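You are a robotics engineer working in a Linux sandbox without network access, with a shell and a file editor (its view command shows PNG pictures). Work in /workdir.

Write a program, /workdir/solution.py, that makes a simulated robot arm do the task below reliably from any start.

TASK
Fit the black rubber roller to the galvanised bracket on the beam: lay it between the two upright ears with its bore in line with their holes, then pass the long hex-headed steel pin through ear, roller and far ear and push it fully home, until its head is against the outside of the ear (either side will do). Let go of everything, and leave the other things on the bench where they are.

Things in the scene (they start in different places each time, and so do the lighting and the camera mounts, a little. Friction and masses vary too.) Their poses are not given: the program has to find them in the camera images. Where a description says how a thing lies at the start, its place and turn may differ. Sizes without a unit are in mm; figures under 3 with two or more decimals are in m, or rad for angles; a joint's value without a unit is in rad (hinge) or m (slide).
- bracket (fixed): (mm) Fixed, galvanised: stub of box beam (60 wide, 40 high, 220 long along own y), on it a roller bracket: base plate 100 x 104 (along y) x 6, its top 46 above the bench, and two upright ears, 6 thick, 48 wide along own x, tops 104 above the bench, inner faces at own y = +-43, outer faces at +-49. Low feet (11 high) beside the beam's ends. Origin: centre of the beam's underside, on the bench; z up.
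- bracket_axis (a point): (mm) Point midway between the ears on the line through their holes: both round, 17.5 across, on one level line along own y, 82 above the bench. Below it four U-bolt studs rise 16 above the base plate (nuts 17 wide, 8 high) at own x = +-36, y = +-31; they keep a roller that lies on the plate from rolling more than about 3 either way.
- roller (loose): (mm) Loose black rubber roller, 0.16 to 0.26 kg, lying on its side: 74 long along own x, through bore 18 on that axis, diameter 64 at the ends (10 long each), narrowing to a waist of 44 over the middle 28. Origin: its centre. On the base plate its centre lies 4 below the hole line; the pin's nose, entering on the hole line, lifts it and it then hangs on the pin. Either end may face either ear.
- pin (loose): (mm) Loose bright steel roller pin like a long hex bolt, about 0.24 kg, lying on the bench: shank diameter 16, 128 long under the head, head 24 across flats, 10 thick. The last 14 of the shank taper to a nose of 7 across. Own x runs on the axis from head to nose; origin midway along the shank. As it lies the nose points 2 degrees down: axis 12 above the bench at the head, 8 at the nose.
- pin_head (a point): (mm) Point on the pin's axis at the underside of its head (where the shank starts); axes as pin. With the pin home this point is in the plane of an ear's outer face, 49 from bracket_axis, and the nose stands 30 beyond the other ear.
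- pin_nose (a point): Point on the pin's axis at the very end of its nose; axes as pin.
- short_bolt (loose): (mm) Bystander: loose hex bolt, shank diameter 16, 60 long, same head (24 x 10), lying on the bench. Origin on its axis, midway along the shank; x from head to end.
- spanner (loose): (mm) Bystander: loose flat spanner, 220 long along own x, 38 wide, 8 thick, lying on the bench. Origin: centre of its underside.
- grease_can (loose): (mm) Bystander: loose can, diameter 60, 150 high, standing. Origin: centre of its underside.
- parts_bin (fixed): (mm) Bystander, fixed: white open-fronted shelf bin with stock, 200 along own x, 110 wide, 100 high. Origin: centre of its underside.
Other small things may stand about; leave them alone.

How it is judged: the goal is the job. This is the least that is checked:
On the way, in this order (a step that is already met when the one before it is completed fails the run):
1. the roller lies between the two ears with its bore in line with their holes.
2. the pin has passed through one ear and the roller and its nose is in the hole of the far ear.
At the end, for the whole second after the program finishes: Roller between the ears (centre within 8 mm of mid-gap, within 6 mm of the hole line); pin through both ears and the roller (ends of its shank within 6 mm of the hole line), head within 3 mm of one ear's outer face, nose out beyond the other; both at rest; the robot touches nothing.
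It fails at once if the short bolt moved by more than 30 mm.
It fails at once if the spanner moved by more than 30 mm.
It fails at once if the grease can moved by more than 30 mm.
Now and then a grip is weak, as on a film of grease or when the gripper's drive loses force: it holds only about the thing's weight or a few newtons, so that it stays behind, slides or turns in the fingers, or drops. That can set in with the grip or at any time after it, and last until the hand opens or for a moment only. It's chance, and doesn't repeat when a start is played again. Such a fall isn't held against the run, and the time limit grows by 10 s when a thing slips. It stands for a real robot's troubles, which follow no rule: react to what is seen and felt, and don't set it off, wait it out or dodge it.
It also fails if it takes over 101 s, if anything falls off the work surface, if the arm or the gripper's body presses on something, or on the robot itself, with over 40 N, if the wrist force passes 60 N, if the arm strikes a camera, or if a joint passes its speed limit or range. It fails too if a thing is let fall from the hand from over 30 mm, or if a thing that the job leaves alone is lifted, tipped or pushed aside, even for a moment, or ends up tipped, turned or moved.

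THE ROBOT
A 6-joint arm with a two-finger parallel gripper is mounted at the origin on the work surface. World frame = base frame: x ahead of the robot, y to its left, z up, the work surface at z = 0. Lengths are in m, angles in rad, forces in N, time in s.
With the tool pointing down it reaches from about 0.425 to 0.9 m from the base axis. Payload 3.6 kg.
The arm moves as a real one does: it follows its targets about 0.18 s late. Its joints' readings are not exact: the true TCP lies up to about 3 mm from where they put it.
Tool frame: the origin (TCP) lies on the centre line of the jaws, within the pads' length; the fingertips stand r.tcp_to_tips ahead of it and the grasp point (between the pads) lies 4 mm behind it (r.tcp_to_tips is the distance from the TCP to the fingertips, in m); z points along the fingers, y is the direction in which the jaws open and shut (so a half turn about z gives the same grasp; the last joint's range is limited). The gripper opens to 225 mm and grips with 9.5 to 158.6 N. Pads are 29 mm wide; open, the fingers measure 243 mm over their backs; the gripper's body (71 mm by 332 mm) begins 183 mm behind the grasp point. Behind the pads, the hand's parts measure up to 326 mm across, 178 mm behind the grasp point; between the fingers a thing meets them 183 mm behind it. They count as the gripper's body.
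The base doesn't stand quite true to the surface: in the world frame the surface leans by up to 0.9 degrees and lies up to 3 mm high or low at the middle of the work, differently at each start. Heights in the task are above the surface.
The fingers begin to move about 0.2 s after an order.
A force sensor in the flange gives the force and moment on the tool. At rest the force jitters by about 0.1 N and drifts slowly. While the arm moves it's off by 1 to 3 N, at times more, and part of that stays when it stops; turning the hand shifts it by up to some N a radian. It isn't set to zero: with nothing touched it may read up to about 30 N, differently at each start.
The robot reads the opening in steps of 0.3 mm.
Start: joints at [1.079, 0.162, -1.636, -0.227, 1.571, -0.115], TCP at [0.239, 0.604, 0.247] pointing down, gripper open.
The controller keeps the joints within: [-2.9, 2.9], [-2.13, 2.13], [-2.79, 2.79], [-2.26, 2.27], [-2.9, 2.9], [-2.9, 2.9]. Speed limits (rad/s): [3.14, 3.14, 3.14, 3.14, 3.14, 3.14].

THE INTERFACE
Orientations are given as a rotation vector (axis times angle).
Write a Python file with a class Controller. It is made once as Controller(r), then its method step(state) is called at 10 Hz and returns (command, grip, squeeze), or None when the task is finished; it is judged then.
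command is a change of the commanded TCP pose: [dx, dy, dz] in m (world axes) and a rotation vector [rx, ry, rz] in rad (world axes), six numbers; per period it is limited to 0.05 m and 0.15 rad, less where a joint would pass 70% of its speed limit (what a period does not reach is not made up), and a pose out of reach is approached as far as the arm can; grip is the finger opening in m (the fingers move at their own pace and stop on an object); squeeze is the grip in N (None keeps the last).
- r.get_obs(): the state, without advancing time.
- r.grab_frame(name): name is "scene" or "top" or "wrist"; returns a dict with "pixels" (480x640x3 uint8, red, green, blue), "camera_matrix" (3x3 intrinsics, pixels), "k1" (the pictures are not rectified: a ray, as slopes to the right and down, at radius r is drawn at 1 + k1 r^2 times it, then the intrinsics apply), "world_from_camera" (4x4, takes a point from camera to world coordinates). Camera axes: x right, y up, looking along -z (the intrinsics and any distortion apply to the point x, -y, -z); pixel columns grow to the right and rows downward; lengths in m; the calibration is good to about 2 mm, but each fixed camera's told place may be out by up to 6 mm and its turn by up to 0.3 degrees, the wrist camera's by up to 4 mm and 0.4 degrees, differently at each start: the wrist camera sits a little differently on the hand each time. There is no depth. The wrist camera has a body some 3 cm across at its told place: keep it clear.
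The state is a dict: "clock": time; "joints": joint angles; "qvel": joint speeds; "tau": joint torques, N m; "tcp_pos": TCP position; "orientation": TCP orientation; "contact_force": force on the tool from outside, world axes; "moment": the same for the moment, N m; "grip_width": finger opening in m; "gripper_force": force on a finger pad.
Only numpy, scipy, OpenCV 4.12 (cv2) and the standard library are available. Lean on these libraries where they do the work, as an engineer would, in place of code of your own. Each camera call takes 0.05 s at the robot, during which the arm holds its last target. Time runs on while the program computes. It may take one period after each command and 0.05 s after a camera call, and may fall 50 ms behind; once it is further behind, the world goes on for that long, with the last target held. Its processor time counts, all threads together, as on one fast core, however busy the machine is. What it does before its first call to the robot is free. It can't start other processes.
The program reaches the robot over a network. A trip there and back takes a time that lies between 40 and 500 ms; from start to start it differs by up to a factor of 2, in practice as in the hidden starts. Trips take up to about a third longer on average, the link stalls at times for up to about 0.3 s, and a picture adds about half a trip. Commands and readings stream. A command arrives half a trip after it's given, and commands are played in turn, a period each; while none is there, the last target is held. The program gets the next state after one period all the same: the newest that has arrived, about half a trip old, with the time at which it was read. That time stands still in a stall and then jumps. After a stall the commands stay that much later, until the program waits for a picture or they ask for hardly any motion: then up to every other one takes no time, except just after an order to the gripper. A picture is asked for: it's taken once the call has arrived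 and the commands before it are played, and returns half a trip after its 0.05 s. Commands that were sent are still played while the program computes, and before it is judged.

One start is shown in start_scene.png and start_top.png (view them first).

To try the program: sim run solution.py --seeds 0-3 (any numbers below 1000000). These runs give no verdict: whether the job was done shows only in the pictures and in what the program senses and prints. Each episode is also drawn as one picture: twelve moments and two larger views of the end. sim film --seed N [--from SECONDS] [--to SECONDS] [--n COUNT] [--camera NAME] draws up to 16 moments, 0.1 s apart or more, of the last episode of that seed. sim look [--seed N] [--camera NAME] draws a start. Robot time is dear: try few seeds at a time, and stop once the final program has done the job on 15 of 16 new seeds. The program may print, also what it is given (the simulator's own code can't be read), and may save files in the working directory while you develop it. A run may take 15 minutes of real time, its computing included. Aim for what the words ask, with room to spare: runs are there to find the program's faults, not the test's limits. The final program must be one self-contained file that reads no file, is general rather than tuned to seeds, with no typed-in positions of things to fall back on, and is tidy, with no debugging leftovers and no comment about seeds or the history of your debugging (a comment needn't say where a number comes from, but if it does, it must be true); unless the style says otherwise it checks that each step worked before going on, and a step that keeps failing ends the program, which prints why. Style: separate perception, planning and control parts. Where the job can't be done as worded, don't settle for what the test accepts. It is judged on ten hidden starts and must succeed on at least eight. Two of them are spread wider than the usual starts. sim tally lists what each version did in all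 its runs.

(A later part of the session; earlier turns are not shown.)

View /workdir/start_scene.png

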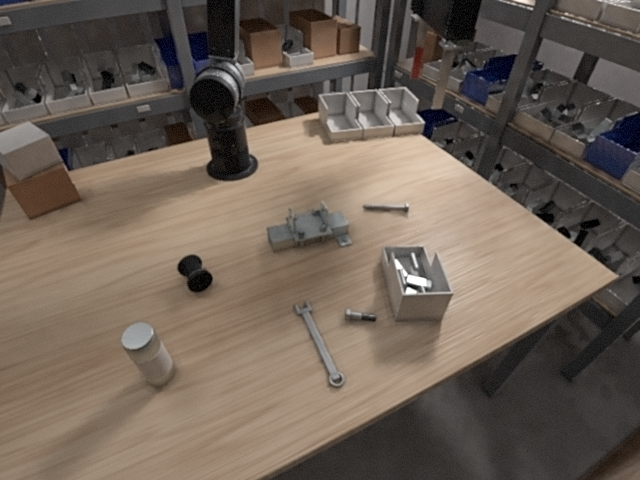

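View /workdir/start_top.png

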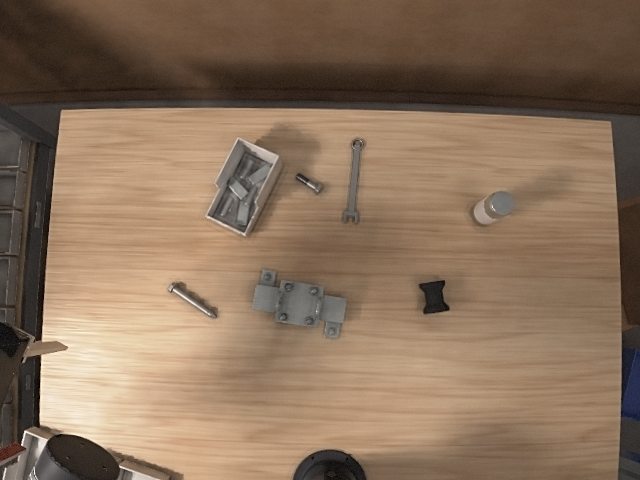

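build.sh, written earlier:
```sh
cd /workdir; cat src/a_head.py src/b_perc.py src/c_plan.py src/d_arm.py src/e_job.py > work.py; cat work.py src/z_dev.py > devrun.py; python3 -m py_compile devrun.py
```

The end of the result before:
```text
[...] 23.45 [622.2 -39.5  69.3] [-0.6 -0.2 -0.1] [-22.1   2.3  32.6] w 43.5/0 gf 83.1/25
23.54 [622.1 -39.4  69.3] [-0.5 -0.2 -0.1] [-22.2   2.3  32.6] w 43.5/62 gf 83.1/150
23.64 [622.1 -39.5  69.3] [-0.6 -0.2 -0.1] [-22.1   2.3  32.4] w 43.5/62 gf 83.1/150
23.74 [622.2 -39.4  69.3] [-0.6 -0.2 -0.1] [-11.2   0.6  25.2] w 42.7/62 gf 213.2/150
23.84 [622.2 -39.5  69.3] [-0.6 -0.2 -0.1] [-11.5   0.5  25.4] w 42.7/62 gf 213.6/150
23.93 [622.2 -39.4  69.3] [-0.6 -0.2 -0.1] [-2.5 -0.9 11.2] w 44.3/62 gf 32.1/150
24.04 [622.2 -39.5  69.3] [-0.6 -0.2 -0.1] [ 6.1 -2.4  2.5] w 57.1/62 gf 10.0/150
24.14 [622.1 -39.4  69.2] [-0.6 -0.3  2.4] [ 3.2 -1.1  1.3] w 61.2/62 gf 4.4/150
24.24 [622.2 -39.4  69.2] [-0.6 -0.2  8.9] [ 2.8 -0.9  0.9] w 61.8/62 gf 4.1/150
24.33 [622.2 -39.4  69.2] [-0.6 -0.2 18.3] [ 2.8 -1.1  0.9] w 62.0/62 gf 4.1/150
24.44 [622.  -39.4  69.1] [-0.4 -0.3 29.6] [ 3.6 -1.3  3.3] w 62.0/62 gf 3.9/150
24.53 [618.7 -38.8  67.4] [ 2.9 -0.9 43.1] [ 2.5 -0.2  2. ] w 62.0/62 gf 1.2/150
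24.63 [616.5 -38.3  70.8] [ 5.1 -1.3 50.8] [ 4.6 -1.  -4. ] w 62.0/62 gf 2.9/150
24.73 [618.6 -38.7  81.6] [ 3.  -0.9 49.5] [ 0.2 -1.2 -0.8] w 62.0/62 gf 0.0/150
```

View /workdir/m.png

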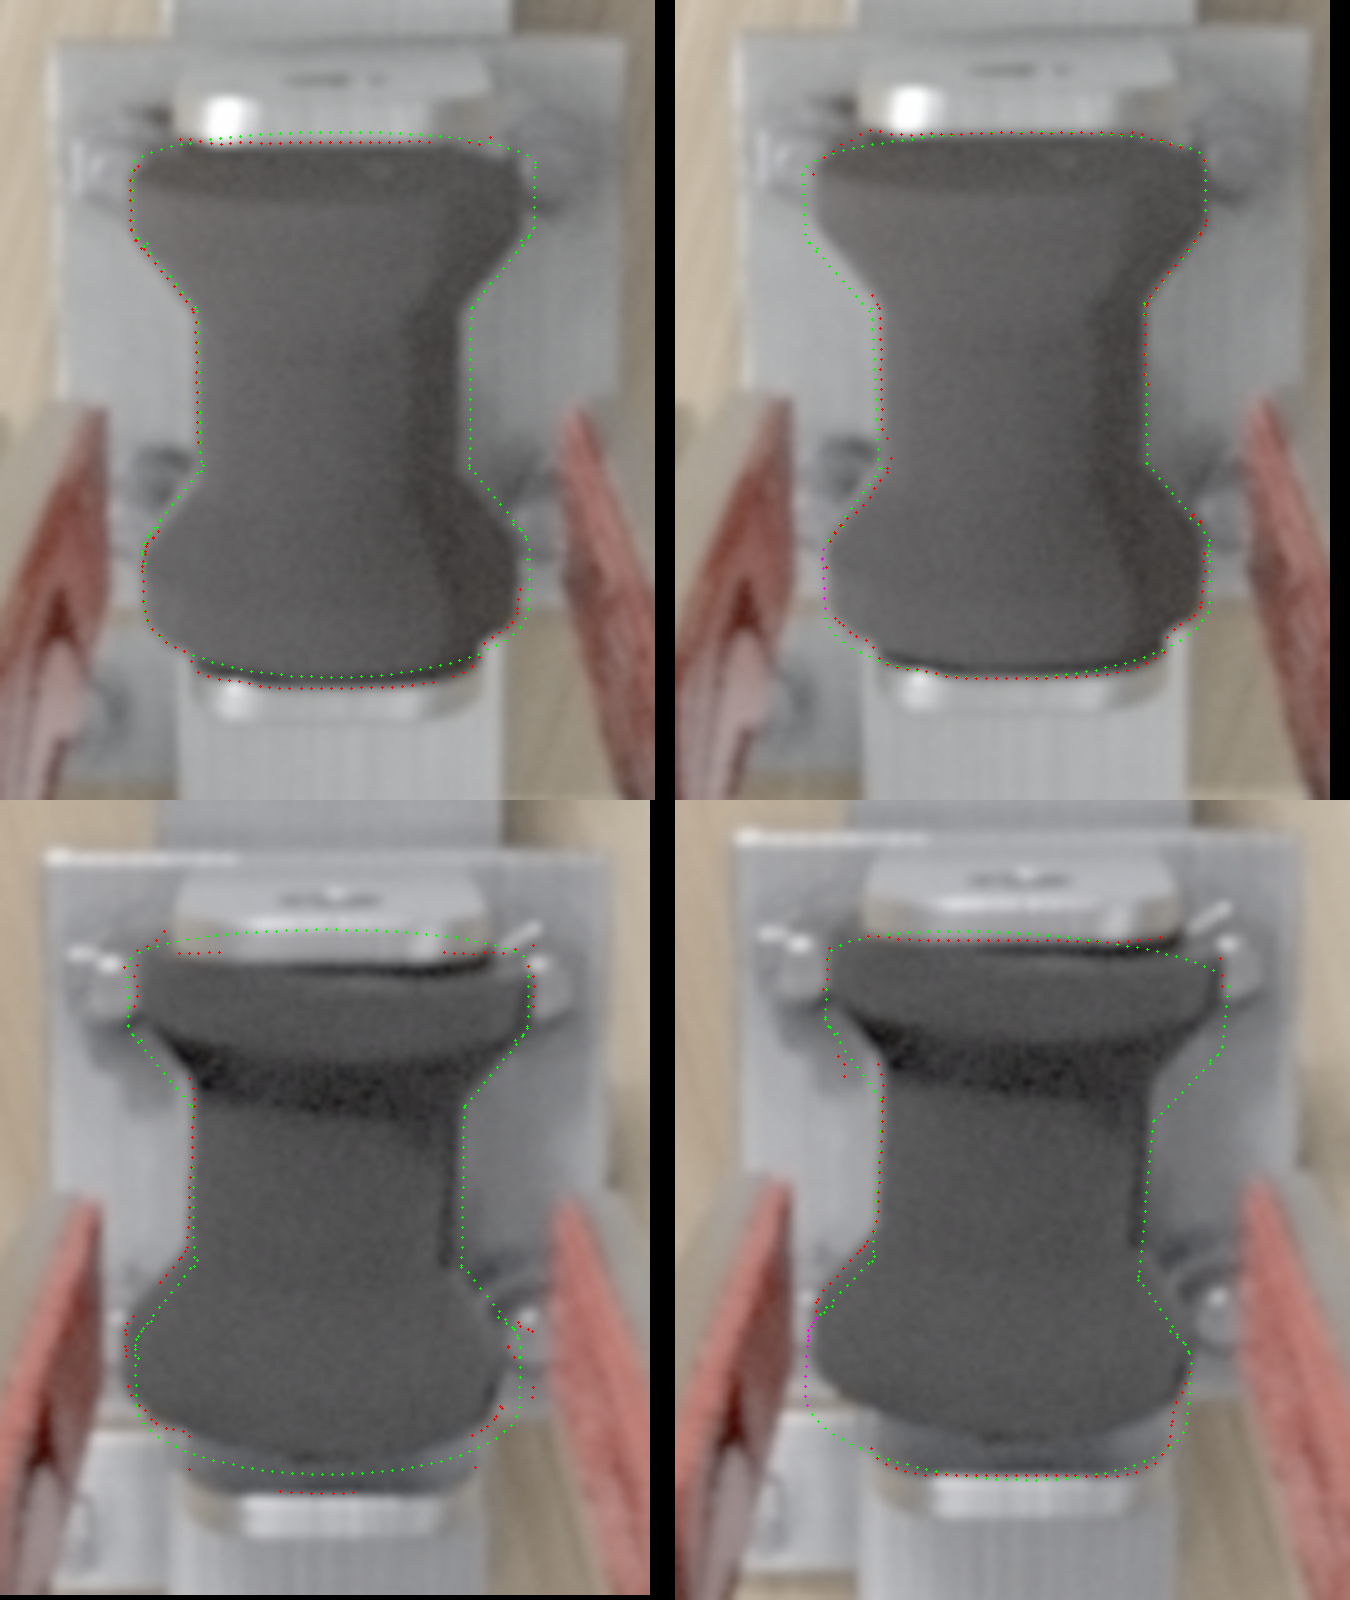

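```bash
cd /workdir; python3 vs.py data/r_621_39.pkl 14.9 17;echo; python3 vs.py data/r_646_74.pkl 22.5 25.2; python3 - <<'E'
import pickle,numpy as np
np.set_printoptions(precision=4,suppress=True,linewidth=200)
L=pickle.load(open('/workdir/data/r_621_39.pkl','rb'))
for s,T,o,q in L['states']:
    if 22.9<s['clock']<25.3: print(round(s['clock'],2),s['joints'],s['qvel'][1:4],s['tau'][1:4])
E
```

```text
14.94 [ 440.2 -293.3   20.7] [ 0.1  0.2 -0. ] [0. 0. 0.] w 62.0/0 gf 0.0/25
15.04 [ 440.2 -293.3   20.7] [ 0.1  0.1 -0. ] [0.1 0.3 0.2] w 56.5/0 gf 0.0/25
15.15 [ 440.2 -293.3   20.7] [ 0.   0.1 -0. ] [-3.7 -2.9  3. ] w 43.8/0 gf 52.2/25
15.24 [ 440.2 -293.3   20.7] [0.  0.2 2.5] [-2.   0.2  3.6] w 43.5/0 gf 83.3/25
15.32 [ 440.2 -293.3   20.7] [0.1 0.2 9.7] [-1.8  0.6  3.7] w 43.5/0 gf 83.3/25
15.43 [ 440.2 -293.4   20.7] [ 0.1  0.2 20.6] [-1.9  0.4  3.6] w 43.5/0 gf 83.3/25
15.54 [ 440.2 -293.3   20.7] [ 0.1  0.2 34.5] [-2.   0.5  3.5] w 43.5/0 gf 83.4/25
15.64 [ 437.6 -291.    21.2] [ 2.7 -2.2 50.3] [-0.9  0.2 -3.8] w 43.5/0 gf 83.3/25
15.75 [ 436.5 -290.    28.6] [ 3.8 -3.2 60.7] [-0.4  0.8 -2.6] w 43.5/0 gf 83.2/25
15.84 [ 437.1 -290.6   39.2] [ 3.1 -2.6 68.6] [-0.1  0.1 -2.3] w 43.5/0 gf 83.2/25
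15.93 [ 437.3 -290.8   51.7] [ 2.9 -2.4 74.7] [ 1.2  0.6 -2.6] w 43.5/0 gf 83.2/25
16.04 [ 437.6 -291.    68.7] [ 2.6 -2.2 75.4] [ 0.3 -0.8 -2.5] w 43.5/0 gf 83.2/25
16.14 [ 437.9 -291.3   86.1] [ 2.4 -1.9 74.4] [-1.7  0.2 -2.6] w 43.5/0 gf 83.2/25
16.24 [ 438.1 -291.4  104.1] [ 2.2 -1.7 70.3] [ 0.6 -0.6 -2. ] w 43.5/0 gf 83.2/25
16.34 [ 438.3 -291.6  122.2] [ 2.  -1.6 63.2] [ 1.1 -0.6 -0.4] w 43.5/0 gf 83.2/25
16.44 [ 438.4 -291.7  139.4] [ 1.9 -1.5 53. ] [-0.   0.2 -2.2] w 43.5/0 gf 83.2/25
16.53 [ 438.4 -291.8  153.9] [ 1.8 -1.4 41.1] [-0.4 -0.9 -1.5] w 43.5/0 gf 83.2/25
16.65 [ 438.5 -291.8  169.6] [ 3.  -0.5 25.4] [ 0.3 -0.4 -1.2] w 43.5/0 gf 83.2/25
16.74 [ 438.5 -291.8  178.9] [ 6.3  2.2 16.1] [-0.9 -0.5 -0.7] w 43.5/0 gf 83.2/25
16.79 [ 438.5 -291.9  182.9] [11.6  6.5 12.1] [-0.6 -0.5 -1.9] w 43.5/0 gf 83.2/25
16.93 [ 439.4 -292.6  190.6] [17.8 13.1  4.4] [-0.5 -0.6 -0.9] w 43.5/0 gf 83.2/25

22.57 [646.1  76.8  69.5] [-0.  -0.2  0. ] [0. 0. 0.] w 43.5/0 gf 85.8/25
22.68 [646.6  76.8  69.4] [-0.5 -0.2  0.2] [-1.8 -0.7  5.7] w 43.5/0 gf 85.7/25
22.77 [646.9  76.7  69.3] [-0.8 -0.2  0.2] [-3.4 -0.6  8.1] w 43.5/0 gf 85.7/25
22.87 [646.9  76.8  69.4] [-0.8 -0.2  0.2] [-3.5 -0.7  8.3] w 43.5/0 gf 85.7/25
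22.97 [646.9  76.8  69.4] [-0.8 -0.2  0.2] [-3.7 -0.6  8.2] w 43.5/62 gf 85.7/150
23.07 [646.9  76.7  69.3] [-0.8 -0.2  0.2] [-3.5 -0.4  8.4] w 43.5/62 gf 85.7/150
23.18 [646.9  76.8  69.4] [-0.9 -0.2  0.2] [ 4.  -0.2  4. ] w 42.7/62 gf 199.5/150
23.27 [647.   76.8  69.4] [-0.9 -0.2  0.1] [ 3.8 -0.3  4.1] w 42.7/62 gf 199.5/150
23.38 [646.7  76.6  69.1] [-0.6 -0.1  0.4] [-5.8 -3.1 -5.5] w 51.0/62 gf 15.2/150
23.48 [646.6  76.5  69.1] [-0.6  0.   2.8] [-0.  -1.9 -5.7] w 60.1/62 gf 3.7/150
23.57 [646.6  76.5  69.1] [-0.6  0.   9.3] [ 0.2 -1.9 -5.3] w 61.8/62 gf 2.8/150
23.67 [646.5  76.5  69. ] [-0.4  0.  18.8] [ 0.7 -2.4 -2.7] w 62.0/62 gf 2.8/150
23.77 [644.1  76.5  67.6] [ 1.9  0.  31.4] [ 2.9 -3.1 -4.1] w 62.0/62 gf 2.8/150
23.88 [641.4  76.5  69.1] [ 4.7  0.  41.5] [ 2.4 -1.3 -7.3] w 62.0/62 gf 0.1/150
23.98 [642.6  76.5  77.9] [ 3.5  0.  43.8] [ 4.   0.1 -5.1] w 62.0/62 gf 0.0/150
24.07 [644.3  76.5  89.6] [ 1.8  0.  41.5] [ 2.7 -1.  -5. ] w 62.0/62 gf 0.0/150
24.16 [645.   76.5  99.6] [ 1.1  0.  38. ] [ 2.4 -1.2 -4. ] w 62.0/62 gf 0.0/150
24.27 [645.2  76.6 112.7] [ 0.8 -0.  27.3] [ 3.9 -1.6 -3.4] w 62.0/62 gf 0.0/150
24.38 [645.3  76.5 122.9] [ 0.7  0.  17.1] [ 3.2 -1.5 -4.5] w 62.0/62 gf 0.0/150
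24.48 [645.6  76.6 131.3] [ 0.4 -0.   8.7] [ 3.5 -1.3 -4.2] w 62.0/62 gf 0.0/150
24.57 [645.8  76.6 136.2] [0.2 0.  3.8] [ 2.6 -1.5 -4. ] w 62.0/62 gf 0.0/150
24.68 [645.7  76.5 138.6] [0.3 0.  1.4] [ 3.1 -1.  -4.8] w 62.0/62 gf 0.0/150
24.77 [645.6  76.6 139.2] [ 0.4 -0.   0.8] [ 3.3 -1.2 -4.9] w 62.0/62 gf 0.0/150
24.88 [645.6  76.5 139.4] [0.4 0.  0.6] [ 2.9 -1.2 -4.8] w 62.0/62 gf 0.0/150
24.97 [645.7  76.5 139.5] [0.1 0.  0.2] [ 3.1 -1.2 -5. ] w 62.0/62 gf 0.0/150
22.94 [-0.1925  0.3034 -2.0378 -0.7737  1.5854 -1.4835] [ 0.0129 -0.0077 -0.0197] [-25.5946  18.2003 -18.486 ]
23.04 [-0.1925  0.3046 -2.0385 -0.7757  1.5853 -1.4835] [ 0.0112 -0.0081 -0.0213] [-25.5561  18.134  -18.4745]
23.14 [-0.1925  0.3059 -2.0394 -0.7778  1.5854 -1.4835] [ 0.0119 -0.0066 -0.0234] [-25.4971  18.0381 -18.4244]
23.24 [-0.1925  0.3064 -2.04   -0.78    1.5853 -1.4834] [ 0.0051 -0.0068 -0.0148] [-18.0332  16.7541 -18.6771]
23.34 [-0.1925  0.3066 -2.0406 -0.7814  1.5854 -1.4835] [ 0.0004 -0.0054 -0.013 ] [-12.441   16.536  -19.3024]
23.45 [-0.1925  0.3066 -2.0408 -0.7818  1.5854 -1.4835] [0.0013 0.     0.0018] [-22.1276  18.7213 -17.3719]
23.54 [-0.1925  0.3066 -2.0408 -0.7817  1.5854 -1.4835] [-0.0017 -0.001   0.0022] [-26.0458  20.2513 -15.4392]
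23.64 [-0.1925  0.3067 -2.0408 -0.7817  1.5853 -1.4835] [0.0012 0.0005 0.0006] [-27.0638  20.8215 -14.5445]
23.74 [-0.1925  0.3067 -2.0407 -0.7818  1.5854 -1.4835] [0.0016 0.0002 0.0002] [-27.3033  21.0058 -14.2261]
23.84 [-0.1925  0.3067 -2.0407 -0.7818  1.5853 -1.4835] [ 0.0002 -0.0005  0.0009] [-27.3858  21.0658 -14.1047]
23.93 [-0.1925  0.3067 -2.0408 -0.7819  1.5854 -1.4835] [0.0044 0.0098 0.0004] [-27.4098  21.084  -14.0681]
24.04 [-0.1925  0.3067 -2.0407 -0.7819  1.5854 -1.4835] [0.002  0.0004 0.0059] [-27.4187  21.1004 -13.1221]
24.14 [-0.1925  0.3068 -2.0408 -0.7818  1.5854 -1.4835] [ 0.0004 -0.0015  0.003 ] [-27.4175  21.1034 -11.6033]
24.24 [-0.1925  0.3067 -2.0408 -0.7818  1.5854 -1.4835] [0.0017 0.0003 0.0011] [-27.4176  21.1011  -9.7654]
24.33 [-0.1925  0.3068 -2.0408 -0.7818  1.5854 -1.4835] [0.0002 0.0003 0.001 ] [-27.988   21.2558  -7.969 ]
24.44 [-0.1925  0.3067 -2.0408 -0.7813  1.5854 -1.4835] [-0.0002 -0.0011  0.0354] [-51.1516  29.1271  -2.0076]
24.53 [-0.1925  0.306  -2.0408 -0.7722  1.5854 -1.4835] [-0.0419 -0.0012  0.1607] [-87.0514  50.2852  -3.3469]
24.63 [-0.1925  0.297  -2.0353 -0.7522  1.5854 -1.4835] [-0.1342  0.1246  0.2417] [-87.9385  54.1611  -4.3847]
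24.73 [-0.1925  0.2807 -2.0212 -0.7265  1.5854 -1.4834] [-0.1825  0.1585  0.2921] [-83.3499  52.1376  -3.4662]
24.85 [-0.1925  0.259  -2.0021 -0.6894  1.5854 -1.4835] [-0.181   0.1653  0.3369] [-80.7754  52.3098  -3.3865]
24.95 [-0.1925  0.2412 -1.9854 -0.6552  1.5854 -1.4835] [-0.1723  0.1703  0.3412] [-79.8034  53.0562  -3.6926]
25.04 [-0.1925  0.2263 -1.9701 -0.6253  1.5854 -1.4835] [-0.1506  0.1623  0.3119] [-78.4538  53.1013  -3.8619]
25.06 [-0.1925  0.2239 -1.9674 -0.6202  1.5854 -1.4835] [-0.1461  0.1585  0.3014] [-77.954   52.985   -3.9277]
25.23 [-0.1925  0.2037 -1.944  -0.5786  1.5854 -1.4835] [-0.0772  0.0961  0.1596] [-75.7782  52.4671  -4.3391]
```

```bash
cd /workdir; python3 - <<'E'
s=open('src/a_head.py').read()
a=s.index("ROLLER = ["); b=s.index("PIN = [")
s=s[:a]+'''# Blur eats into a black thing's outline, so the roller is drawn a little under size.
ROLLER = [frustum(-36.5, 31.4, -27, 31.4), frustum(-27, 31.4, -14, 21.4), frustum(-14, 21.4, 14, 21.4),
          frustum(14, 21.4, 27, 31.4), frustum(27, 31.4, 36.5, 31.4)]
'''+s[b:]
open('src/a_head.py','w').write(s)
s=open('src/b_perc.py').read()
s=s.replace("reaches=(12, 6, 3, 2, 2)):\n    \"\"\"Move","reaches=(12, 6, 3, 2, 2), within=np.inf):\n    \"\"\"Move")
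s=s.replace("in each round, in pixels.\n","in each round, in pixels.\n    within: only the outline this near the model's origin along its x axis is used.\n")
s=s.replace('''            edge, found, seen = find_edges(view, uv, normals, reach, contrast)
''','''            points, uv, normals = (a[np.abs(points[:, 0]) < within] for a in (points, uv, normals))
            edge, found, seen = find_edges(view, uv, normals, reach, contrast)
''')
open('src/b_perc.py','w').write(s)
s=open('src/d_arm.py').read()
s=s.replace('''    def rise(self''','''    def lift_off(self):
        """Creep upwards. Joints that reverse break loose unevenly, which at speed throws the hand aside."""
        start = self.target
        yield from self.follow(moved(start, z * MM * UP) for z in (0.5, 1.0, 1.6, 2.3, 3.2))

    def rise(self''')
s=s.replace("OPENING_FORCE = 150.0","OPENING_FORCE = 100.0")
open('src/d_arm.py','w').write(s)
s=open('src/e_job.py').read()
s=s.replace("        yield from arm.rise(ROLLER_CARRY_HEIGHT)","        yield from arm.lift_off()\n        yield from arm.rise(ROLLER_CARRY_HEIGHT)")
s=s.replace("arm.feel(-UP, 19 * MM, 8 * MM, 2.4 * MM, 3)","arm.feel(-UP, 12 * MM, 8 * MM, 2.2 * MM, 3)")
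s=s.replace('''        yield from arm.open(ROLLER_OPENING)

    def roller_is''','''        yield from arm.open(ROLLER_OPENING)
        yield from arm.lift_off()

    def roller_is''')
s=s.replace("(5 * MM, 5 * MM, 0, 0, 0, 0.1))","(5 * MM, 5 * MM, 0, 0, 0, 0.05), (6, 3, 2, 2),\n                          within=24 * MM)")
s=s.replace("        yield from arm.move(moved(self.pin_source, 30","        yield from arm.lift_off()\n        yield from arm.move(moved(self.pin_source, 30")
s=s.replace("        error = (inverse(beam) @ touched","        yield from arm.lift_off()\n        error = (inverse(beam) @ touched")
open('src/e_job.py','w').write(s)
E
sed -i 's/(5\*MM,5\*MM,0,0,0,.1))/(5*MM,5*MM,0,0,0,.05),(6,3,2,2),within=.024)/' t5.py; python3 t5.py data/r_646_74.pkl data/r_621_39.pkl && sh build.sh && sim run devrun.py --seeds 1-2
```

```text
[ 0.21 -1.11  0.    0.    0.   -0.67] 0.4444444444444444
[ 1.75  0.94  0.    0.    0.   -3.48] 0.7777777777777778
seed 1: ran (35.7 s, 1.68 s of it while the program computed)
  peaks (forces smoothed over 0.04 s; joint_speed as a share of its limit): {'wrist_N': 8.54, 'joint_speed': 0.6}
  printed:
    side -1 {1: (22.0, 0, 0), -1: (0.0, 0, 0)} {'bracket': [642.32, 85.97, 0.0, 0.0, 0.0, 17.79], 'roller': [476.17, -441.96, 32.0, 0.0, 0.0, 26.95], 'spanner': [786.33, -170.62, 0.0, 0.0, 0.0, 2.44], 'pin': [487.85, 363.47, 10.0, 0.0, 1.9, 136.77]}
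    measure_bracket 0.0-6.7 peak 11N 
    pick_roller 6.7-16.4 peak 15N 
        dbg_touch None
    lay_roller 16.4-23.6 peak 11N 
        dbg_seat [[0.45, 4.45, 0.0, -0.0, 0.0, 0.1], 0.4516]
    Attempt 1 to lay in the roller failed at 25.2 s: the roller does not lie between the ears.
        dbg_seat [[0.12, 4.38, 0.0, -0.0, 0.0, -0.33], 0.4677]
    find_again 25.8-31.4 peak 10N Attempt 2 to lay in the roller failed at 31.4 s: no roller is to be seen lying on the bench.
    find_again 31.4-32.8 peak 1N Attempt 3 to lay in the roller failed at 32.8 s: no roller is to be seen lying on the bench.
    find_again 32.8-34.2 peak 0N Attempt 4 to lay in the roller failed at 34.2 s: no roller is to be seen lying on the bench.
    Stopped: could not lay in the roller in 4 attempts.
    data/r_645_75.pkl
seed 2: ran (98.5 s, 2.31 s of it while the program computed)
  peaks (forces smoothed over 0.04 s; joint_speed as a share of its limit): {'wrist_N': 11.81, 'joint_speed': 0.44}
  printed:
    side 1 {1: (0.0, 0, 0), -1: (231.5, 0, 0)} {'bracket': [630.6, -38.19, 0.0, 0.0, 0.0, 163.51], 'roller': [448.52, -292.31, 32.0, 0.0, 0.0, 132.61], 'spanner': [797.46, -119.75, 0.0, 0.0, 0.0, 163.61], 'pin': [521.24, 398.7, 10.0, 0.0, 1.9, -156.03]}
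    measure_bracket 0.0-6.9 peak 4N 
    pick_roller 6.9-17.1 peak 9N 
        dbg_touch None
    lay_roller 17.1-24.7 peak 9N 
        dbg_seat [[0.92, 1.49, 0.0, 0.0, 0.0, -3.07], 0.7656]
    pick_pin 26.7-32.6 peak 3N Attempt 1 to thread the pin failed at 32.6 s: the two pictures of the pin disagree.
    find_again 32.6-35.6 peak 4N 
    recover_pin 32.6-35.6 peak 4N 
    pick_pin 35.6-39.9 peak 5N Attempt 2 to thread the pin failed at 39.9 s: the two pictures of the pin disagree.
    find_again 39.9-42.9 peak 4N 
    recover_pin 39.9-42.9 peak 4N 
        dbg_end -0.0002
    pick_pin 42.9-51.0 peak 8N 
        dbg_end -0.0005
    bring_pin 51.0-56.3 peak 4N 
        dbg_nose 0.0011
    gauge_nose 56.3-60.2 peak 4N 
    advance_pin 60.8-73.1 peak 14N 0.0964
        dbg_tail 0.0353
        dbg_tail2 0.0355
        dbg_w 0.0006
        dbg_push None
    drive_pin_home 73.1-94.1 peak 12N 
    Done: the pin is home through both ears and the roller.
    data/r_621_39.pkl
seed 1 drawn, picture: /workdir/pics/film_14_1.png
seed 2 drawn, picture: /workdir/pics/film_14_2.png
2 run
```

```bash
cd /workdir; python3 t5.py data/r_645_75.pkl; cp m.png m2.png; python3 vf.py "[5,6,8,9,13,14,15,16,17,18,19]" data/r_621_39.pkl;  python3 vs.py data/r_621_39.pkl 57.5 82 h | awk 'NR%2==0'
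```

View /workdir/m.png

View /workdir/m2.png

```text
[ 0.52  4.42  0.   -0.    0.   -0.08] 0.43548387096774194
[(0, 'measure_bracket', 4.9), (1, 'measure_bracket', 6.9), (2, 'pick_roller', 11.2), (3, 'pick_roller', 13.2), (4, 'lay_roller', 26.7), (5, 'pick_pin', 30.1), (6, 'pick_pin', 32.6), (7, 'find_again', 35.6), (8, 'pick_pin', 37.5), (9, 'pick_pin', 39.9), (10, 'find_again', 42.9), (11, 'pick_pin', 44.8), (12, 'pick_pin', 47.0), (13, 'pick_pin', 51.0), (14, 'bring_pin', 56.1), (15, 'gauge_nose', 58.3), (16, 'drive_pin_home', 73.7), (17, 'drive_pin_home', 74.9), (18, 'drive_pin_home', 97.2)]
57.67 [-119.4   -0.4  -22.1] [ 1.3  0.4 -5.8] [-0.4 -0.2 -0.4] w 15.2/0 gf 40.0/40
57.86 [-118.6   -0.3  -26.6] [ 0.5  0.3 -1.2] [-0.   0.7  0.7] w 15.2/0 gf 40.0/40
58.02 [-118.3   -0.3  -27.4] [ 0.1  0.1 -0.6] [-0.3  0.6  0.5] w 15.2/0 gf 40.0/40
58.48 [-118.2   -0.1  -27.8] [ 0.  -0.  -0.8] [-0.2  0.5  0.5] w 15.2/0 gf 40.0/40
58.69 [-118.2   -0.1  -28.2] [ 0.  0. -1.] [0.  0.2 0.8] w 15.2/0 gf 40.0/40
58.88 [-118.2   -0.1  -28.8] [ 0. -0. -1.] [-0.1  0.7  0.9] w 15.2/0 gf 40.0/40
59.08 [-118.2   -0.1  -29.3] [ 0.  0. -1.] [-0.2  0.5  1.8] w 15.2/0 gf 40.0/40
59.28 [-118.2   -0.2  -29.8] [ 0.   0.1 -0. ] [-0.3  0.7  2.7] w 15.2/0 gf 40.0/40
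59.48 [-118.3   -0.2  -30.2] [0.1 0.1 0.4] [-0.6  0.4  3.6] w 15.2/0 gf 40.0/40
59.67 [-118.3   -0.2  -30.2] [0.1 0.1 0.9] [-0.6  0.5  3.6] w 15.2/0 gf 40.0/40
59.88 [-118.3   -0.2  -30.2] [0.1 0.1 2. ] [-0.6  0.5  3.6] w 15.2/0 gf 40.0/40
60.08 [-118.3   -0.2  -30.2] [0.1 0.1 3.6] [-0.7  0.4  3.6] w 15.2/0 gf 40.0/40
60.29 [-117.9    1.6  -31.2] [-0.3 -1.6 11.5] [-0.6 -1.3  4.9] w 15.2/0 gf 40.0/40
60.48 [-117.5    3.5  -29.5] [-0.9 -3.1 22.6] [0.6 0.3 0.2] w 15.2/0 gf 40.0/40
60.68 [-117.     2.   -19.7] [-1.5 -1.4 19.7] [ 0.7  0.  -0.4] w 15.2/0 gf 40.0/40
60.88 [-117.9    0.8   -6.9] [-0.6 -0.2  7. ] [-0.2  0.2  0.4] w 15.2/0 gf 40.0/40
61.08 [-118.5    0.7   -1. ] [ 0.  -0.1  1.1] [-0.2  0.2  0.3] w 15.2/0 gf 40.0/40
61.27 [-118.6    0.9   -0.4] [ 0.1 -0.3  0.4] [-0.1  0.1 -0.4] w 15.2/0 gf 40.0/40
61.48 [-118.6    0.7   -0.2] [ 1.5 -0.2  0.2] [-0.2 -0.1 -0.2] w 15.2/0 gf 40.0/40
61.68 [-118.6    0.7   -0.1] [ 2.9 -0.1  0.1] [-0.1  0.2 -0.1] w 15.2/0 gf 40.0/40
61.88 [-118.6    0.7    0. ] [ 2.9 -0.1  0. ] [-0.2  0.2 -0.1] w 15.2/0 gf 40.0/40
62.08 [-117.8    0.6    0.1] [ 2.8  0.  -0.1] [-0.3  0.3 -0.4] w 15.2/0 gf 40.0/40
62.24 [-116.7    0.5    0.1] [ 2.9  0.1 -0.1] [ 0.1 -0.1 -0.2] w 15.2/0 gf 40.0/40
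62.48 [-115.2    0.4    0.2] [ 2.7  0.2 -0.2] [-0.3  0.1 -0.1] w 15.2/0 gf 40.0/40
62.68 [-113.9    0.3    0.2] [ 2.8  0.3 -0.2] [-0.6  0.4  0.2] w 15.2/0 gf 40.0/40
62.88 [-112.5    0.2    0.3] [ 2.9  0.4 -0.3] [-0.1  0.2 -0.2] w 15.2/0 gf 40.0/40
63.08 [-111.2    0.1    0.5] [ 2.9  0.5 -0.5] [-0.2  0.2  0.3] w 15.2/0 gf 40.0/40
63.28 [-109.8    0.     0.6] [ 2.9  0.6 -0.5] [-0.3  0.7  0.2] w 15.2/0 gf 40.0/40
63.48 [-108.6   -0.1    0.6] [ 2.9  0.7 -0.6] [-0.3 -0.2  0.3] w 15.2/0 gf 40.0/40
63.69 [-106.9    0.9   -0.2] [ 2.6 -0.3  0.2] [-0.5  0.4  0. ] w 15.2/0 gf 40.0/40
63.88 [-105.7    0.7   -0.2] [ 2.8 -0.1  0.2] [-0.3  0.2  0.3] w 15.2/0 gf 40.0/40
64.08 [-104.1    0.7   -0.3] [ 2.6 -0.1  0.3] [-0.7  0.6  0.5] w 15.2/0 gf 40.0/40
64.28 [-102.7    0.6    0.1] [ 2.6 -0.  -0.1] [-0.3  0.2  0.3] w 15.2/0 gf 40.0/40
64.49 [-101.3    0.7    0. ] [ 2.6 -0.1 -0. ] [-0.7  0.1  0.6] w 15.2/0 gf 40.0/40
64.68 [-100.     0.5    0.1] [ 2.7  0.1 -0.1] [-0.8  0.4  1.2] w 15.2/0 gf 40.0/40
64.88 [-98.6   0.6  -0. ] [2.7 0.  0. ] [-1.2  0.6  2.3] w 15.2/0 gf 40.0/40
65.08 [-97.2   0.6  -0.1] [ 2.7 -0.   0.2] [-0.6  0.8  2.5] w 15.2/0 gf 40.0/40
65.28 [-95.7   0.7  -0.3] [ 2.6 -0.2  0.3] [-0.8  1.   2.9] w 15.2/0 gf 40.0/40
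65.48 [-94.4   0.5   0.2] [ 2.7  0.1 -0.1] [-1.4  1.7  2. ] w 15.2/0 gf 40.0/40
65.67 [-93.    0.6   0.1] [ 2.8  0.  -0.1] [-1.5  1.3  2.2] w 15.2/0 gf 40.0/40
65.88 [-91.6   0.6   0.1] [ 2.7  0.  -0. ] [-1.6  1.3  2. ] w 15.2/0 gf 40.0/40
66.08 [-90.2   0.7  -0. ] [ 2.7 -0.1  0.1] [-1.6  0.8  1.8] w 15.2/0 gf 40.0/40
66.28 [-88.8   0.7  -0.1] [ 2.7 -0.1  0.2] [-1.5  0.6  2.4] w 15.2/0 gf 40.0/40
66.48 [-87.4   0.6  -0.1] [3.4 0.  0.1] [-2.   1.4  2.5] w 15.2/0 gf 40.0/40
66.68 [-86.    0.6  -0.2] [ 4.8 -0.   0.3] [-2.6  1.3  2.7] w 15.2/0 gf 40.0/40
66.88 [-83.9   0.6   0.1] [ 5.5 -0.  -0. ] [-2.9  1.6  2.2] w 15.2/0 gf 40.0/40
67.08 [-81.    0.7   0.1] [ 5.4 -0.1  0. ] [-2.7  1.   2.2] w 15.2/0 gf 40.0/40
67.27 [-78.4   0.5   0.2] [ 5.6  0.1 -0. ] [-2.1  1.   2.6] w 15.2/0 gf 40.0/40
67.49 [-75.3   0.6   0.1] [ 5.3 -0.   0.1] [-2.3  1.8  2.6] w 15.2/0 gf 40.0/40
67.68 [-72.7   0.6   0. ] [ 5.5 -0.   0.1] [-2.4  0.8  2.8] w 15.2/0 gf 40.0/40
67.88 [-69.9   0.6   0. ] [ 5.5 -0.   0.2] [-2.1  0.8  3.4] w 15.2/0 gf 40.0/40
68.08 [-67.1   0.6   0. ] [ 5.5 -0.   0.2] [-2.4  1.3  4. ] w 15.2/0 gf 40.0/40
68.28 [-64.4   0.6   0. ] [ 5.6 -0.   0.3] [-2.8  0.2  3.9] w 15.2/0 gf 40.0/40
68.48 [-61.5   0.7   0. ] [ 5.5 -0.1  0.3] [-3.3  0.5  3.8] w 15.2/0 gf 40.0/40
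68.68 [-58.7   0.7   0.4] [ 5.5 -0.1 -0. ] [-2.2  0.8  3. ] w 15.2/0 gf 40.0/40
68.88 [-55.9   0.8   0.3] [ 5.5 -0.2  0.1] [-2.6 -0.6  3.3] w 15.2/0 gf 40.0/40
69.08 [-53.1   0.9   0.3] [ 5.5 -0.3  0.1] [-3.3 -0.7  3.7] w 15.2/0 gf 40.0/40
69.28 [-50.3   0.8   0.4] [ 5.5 -0.2  0. ] [-3.  -0.3  3.7] w 15.2/0 gf 40.0/40
69.49 [-47.7   0.9   0.4] [ 5.5 -0.3  0.1] [-3.7 -1.   4. ] w 15.2/0 gf 40.0/40
69.67 [-45.3   1.    0.4] [ 5.7 -0.4  0.2] [-4.2 -1.8  4.8] w 15.2/0 gf 40.0/40
69.88 [-42.4   1.1   0.4] [ 5.6 -0.6  0.2] [-4.4 -3.7  4.7] w 15.2/0 gf 40.0/40
70.08 [-39.9   1.2   0.5] [ 5.7 -0.8  0.2] [-4.9 -4.6  5.4] w 15.2/0 gf 40.0/40
70.28 [-37.2   1.3   0.5] [ 5.3 -1.1  0.3] [-5.3 -6.   6. ] w 15.2/0 gf 40.0/40
70.48 [-34.7   1.3   0.6] [ 4.4 -1.4  0.3] [-6.6 -7.8  6.4] w 15.2/0 gf 40.0/40
70.68 [-32.3   1.5   0.5] [ 3.6 -1.9  0.5] [-4.9 -8.9  6.1] w 15.2/0 gf 40.1/40
70.88 [-30.6   1.4   0.7] [ 3.2 -2.1  0.4] [-4.2 -7.5  4.6] w 15.2/0 gf 40.0/40
71.08 [-29.1   1.3   0.9] [ 4.4 -2.2  0.2] [-2.8 -5.3  1.6] w 15.2/0 gf 40.0/40
71.28 [-27.3   1.    1.2] [ 4.  -2.  -0.1] [-1.2  0.7 -1.4] w 15.2/0 gf 40.0/40
71.47 [-24.9  -0.5   1.8] [ 2.4 -0.5 -0.7] [-1.5  2.  -2.6] w 15.2/0 gf 40.0/40
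71.67 [-23.7  -0.7   1.2] [ 2.6 -0.2 -0.1] [-2.2  4.8 -0. ] w 15.2/0 gf 40.0/40
71.88 [-22.8  -0.7   1. ] [ 2.9 -0.1  0.1] [-2.8  5.8  1. ] w 15.2/0 gf 40.0/40
72.08 [-21.5  -0.7   1. ] [2.9 0.  0.1] [-2.6  4.   0.3] w 15.2/0 gf 40.0/40
72.28 [-20.2  -0.6   1.1] [2.9 0.1 0. ] [-2.2  3.   0.3] w 15.2/0 gf 40.0/40
72.49 [-18.8  -0.6   1.2] [ 2.9  0.  -0.1] [-1.7  1.8 -1.3] w 15.2/0 gf 40.0/40
72.67 [-17.6  -0.6   1.3] [ 2.6  0.  -0.2] [-1.8  0.9 -1.6] w 15.2/0 gf 40.0/40
72.88 [-16.3  -0.5   0.9] [ 1.3 -0.1  0.2] [-1.5  1.  -1. ] w 15.2/0 gf 40.0/40
73.08 [-15.2  -0.5   0.9] [ 0.1 -0.1  0.2] [-1.2  0.1 -1.3] w 15.2/0 gf 40.0/40
73.28 [-15.1  -0.5   0.9] [-0.  -0.1  0.2] [-1.5  0.3 -1.4] w 15.2/0 gf 40.0/40
73.48 [-15.1  -0.5   0.9] [-0.  0. -0.] [-1.6  0.3 -0.9] w 15.2/42 gf 40.0/100
73.90 [-15.1  -0.4   0.9] [-0. -0.  0.] [-1.4  0.5 -1.5] w 14.7/42 gf 100.0/100
74.10 [-14.7  -0.5   0.9] [-0.5  0.  -0.1] [-0.3 -0.5  3.2] w 23.3/42 gf 0.0/100
74.30 [-14.7  -0.5   1. ] [-0.4  0.1 -0.1] [-0.1  0.3  3.2] w 41.3/42 gf 0.0/100
74.51 [-14.6  -0.5   0.9] [-0.5  0.  -0. ] [-0.2  0.3  2.8] w 42.1/42 gf 0.0/100
74.70 [-14.6  -0.5   0.9] [-2.1  0.  -0. ] [-0.1  0.2  2.8] w 42.1/42 gf 0.0/100
75.11 [-14.6  -0.5   0.9] [-15.8   0.2  -0.3] [-0.2  0.3  2.8] w 42.1/42 gf 0.0/100
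75.32 [-16.   -0.7   1. ] [-32.7   0.5  -0.7] [1.1 0.5 2.6] w 42.1/42 gf 0.0/100
75.52 [-31.2  -1.5   1. ] [-31.2   1.5  -1. ] [-0.   0.8  2.6] w 42.1/42 gf 0.0/100
75.71 [-49.1  -1.9   0.8] [-15.4   1.9  -0.8] [-0.2 -0.   2.2] w 42.1/42 gf 0.0/100
75.92 [-61.9  -0.3  -0.7] [-2.6  0.3  0.7] [-0.8  0.3  3. ] w 42.1/42 gf 0.0/100
76.11 [-64.6   0.1  -0.7] [ 0.1 -0.1  0.7] [0.4 0.4 2.6] w 42.1/42 gf 0.0/100
76.31 [-64.9  -0.   -0.1] [0.4 0.  0.1] [0.5 0.2 2.6] w 42.1/0 gf 0.0/40
76.49 [-65.   -0.    0.1] [ 0.5  0.  -0.1] [0.3 0.2 2.5] w 42.1/0 gf 0.0/40
76.71 [-65.   -0.    0.1] [ 0.5  0.  -0.1] [0.6 0.6 3. ] w 36.6/0 gf 0.0/40
76.91 [-65.   -0.    0.1] [ 0.5  0.  -0.1] [0.6 0.5 2.9] w 10.8/0 gf 0.0/40
77.11 [-65.   -0.    0.1] [ 0.5  0.  -0.1] [0.4 0.2 2.6] w 0.6/0 gf 0.0/40
77.29 [-65.    0.    0.1] [ 2.5 -0.  -0.1] [0.4 0.4 2.5] w 0.6/0 gf 0.0/40
77.50 [-65.   -0.    0.1] [ 3.5  0.  -0.1] [0.3 0.2 2.5] w 0.6/0 gf 0.0/40
77.71 [-65.   -0.    0.1] [ 3.5  0.  -0.1] [ 0.3 -0.   2.3] w 0.6/0 gf 0.0/40
77.92 [-63.6   0.    0.1] [ 3.5 -0.  -0.1] [0.2 0.2 2.5] w 0.6/0 gf 0.0/40
78.10 [-62.4   0.1   0. ] [ 3.5 -0.1 -0. ] [-0.1 -0.1  1.9] w 0.6/0 gf 0.0/40
78.30 [-60.7   0.2  -0. ] [ 3.4 -0.2  0. ] [-0.1 -0.   2.2] w 0.6/0 gf 0.0/40
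78.51 [-59.3   0.2   0. ] [ 3.5 -0.2 -0. ] [-0.5 -0.1  2.1] w 0.6/0 gf 0.0/40
78.70 [-57.8   0.2  -0. ] [ 3.5 -0.2  0. ] [-0.4  0.1  2.4] w 0.6/0 gf 0.0/40
78.91 [-56.2   0.3  -0.1] [ 3.5 -0.3  0.1] [0.1 0.1 2.6] w 0.6/0 gf 0.0/40
79.11 [-55.2   0.4  -0.1] [ 3.5 -0.4  0.1] [-2.1 -0.4  2.4] w 0.6/0 gf 0.7/40
79.31 [-53.7   0.5  -0.1] [ 3.5 -0.5  0.1] [-3.2 -0.3  1.3] w 0.6/0 gf 1.4/40
79.51 [-52.7   0.6  -0.1] [ 3.5 -0.6  0.1] [-4.8  0.2  0.1] w 0.6/0 gf 2.3/40
79.71 [-51.2   0.6  -0.1] [ 3.5 -0.6  0.1] [-3.9 -0.1 -0.1] w 0.6/0 gf 2.0/40
79.91 [-49.9   0.7  -0.2] [ 3.5 -0.7  0.2] [-4.6 -0.2 -0.2] w 0.6/0 gf 1.9/40
80.12 [-48.8   0.8  -0.2] [ 3.5 -0.8  0.2] [-3.6 -0.1  0.1] w 0.6/0 gf 1.8/40
80.31 [-47.7   0.    0.5] [ 3.5 -0.  -0.5] [-4.4 -0.   0.1] w 0.6/0 gf 1.9/40
80.51 [-46.5  -0.3   0.8] [ 3.5  0.3 -0.8] [-4.4 -0.2 -0.2] w 0.6/0 gf 1.9/40
80.71 [-45.4  -0.5   0.9] [ 3.5  0.5 -0.9] [-3.3  0.4 -0.4] w 0.6/0 gf 1.2/40
80.91 [-43.9  -0.5   1. ] [ 3.5  0.5 -1. ] [-3.5  0.4 -0.1] w 0.6/0 gf 1.6/40
81.09 [-42.9  -0.5   1. ] [ 3.5  0.5 -1. ] [-4.5  0.7 -0.7] w 0.6/0 gf 2.0/40
81.30 [-41.3  -0.5   0.5] [ 3.5  0.5 -0.5] [-4.   0.4 -0. ] w 0.6/0 gf 1.8/40
81.51 [-40.   -0.4   0.4] [ 3.5  0.4 -0.4] [-3.3  0.3  0. ] w 0.6/0 gf 1.5/40
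81.71 [-38.2  -0.3   0.3] [ 3.5  0.3 -0.3] [-2.2  0.4  2. ] w 0.6/0 gf 1.1/40
81.90 [-36.9  -0.2   0.3] [ 3.5  0.2 -0.3] [-2.5  0.6  1.7] w 0.6/0 gf 1.0/40
```

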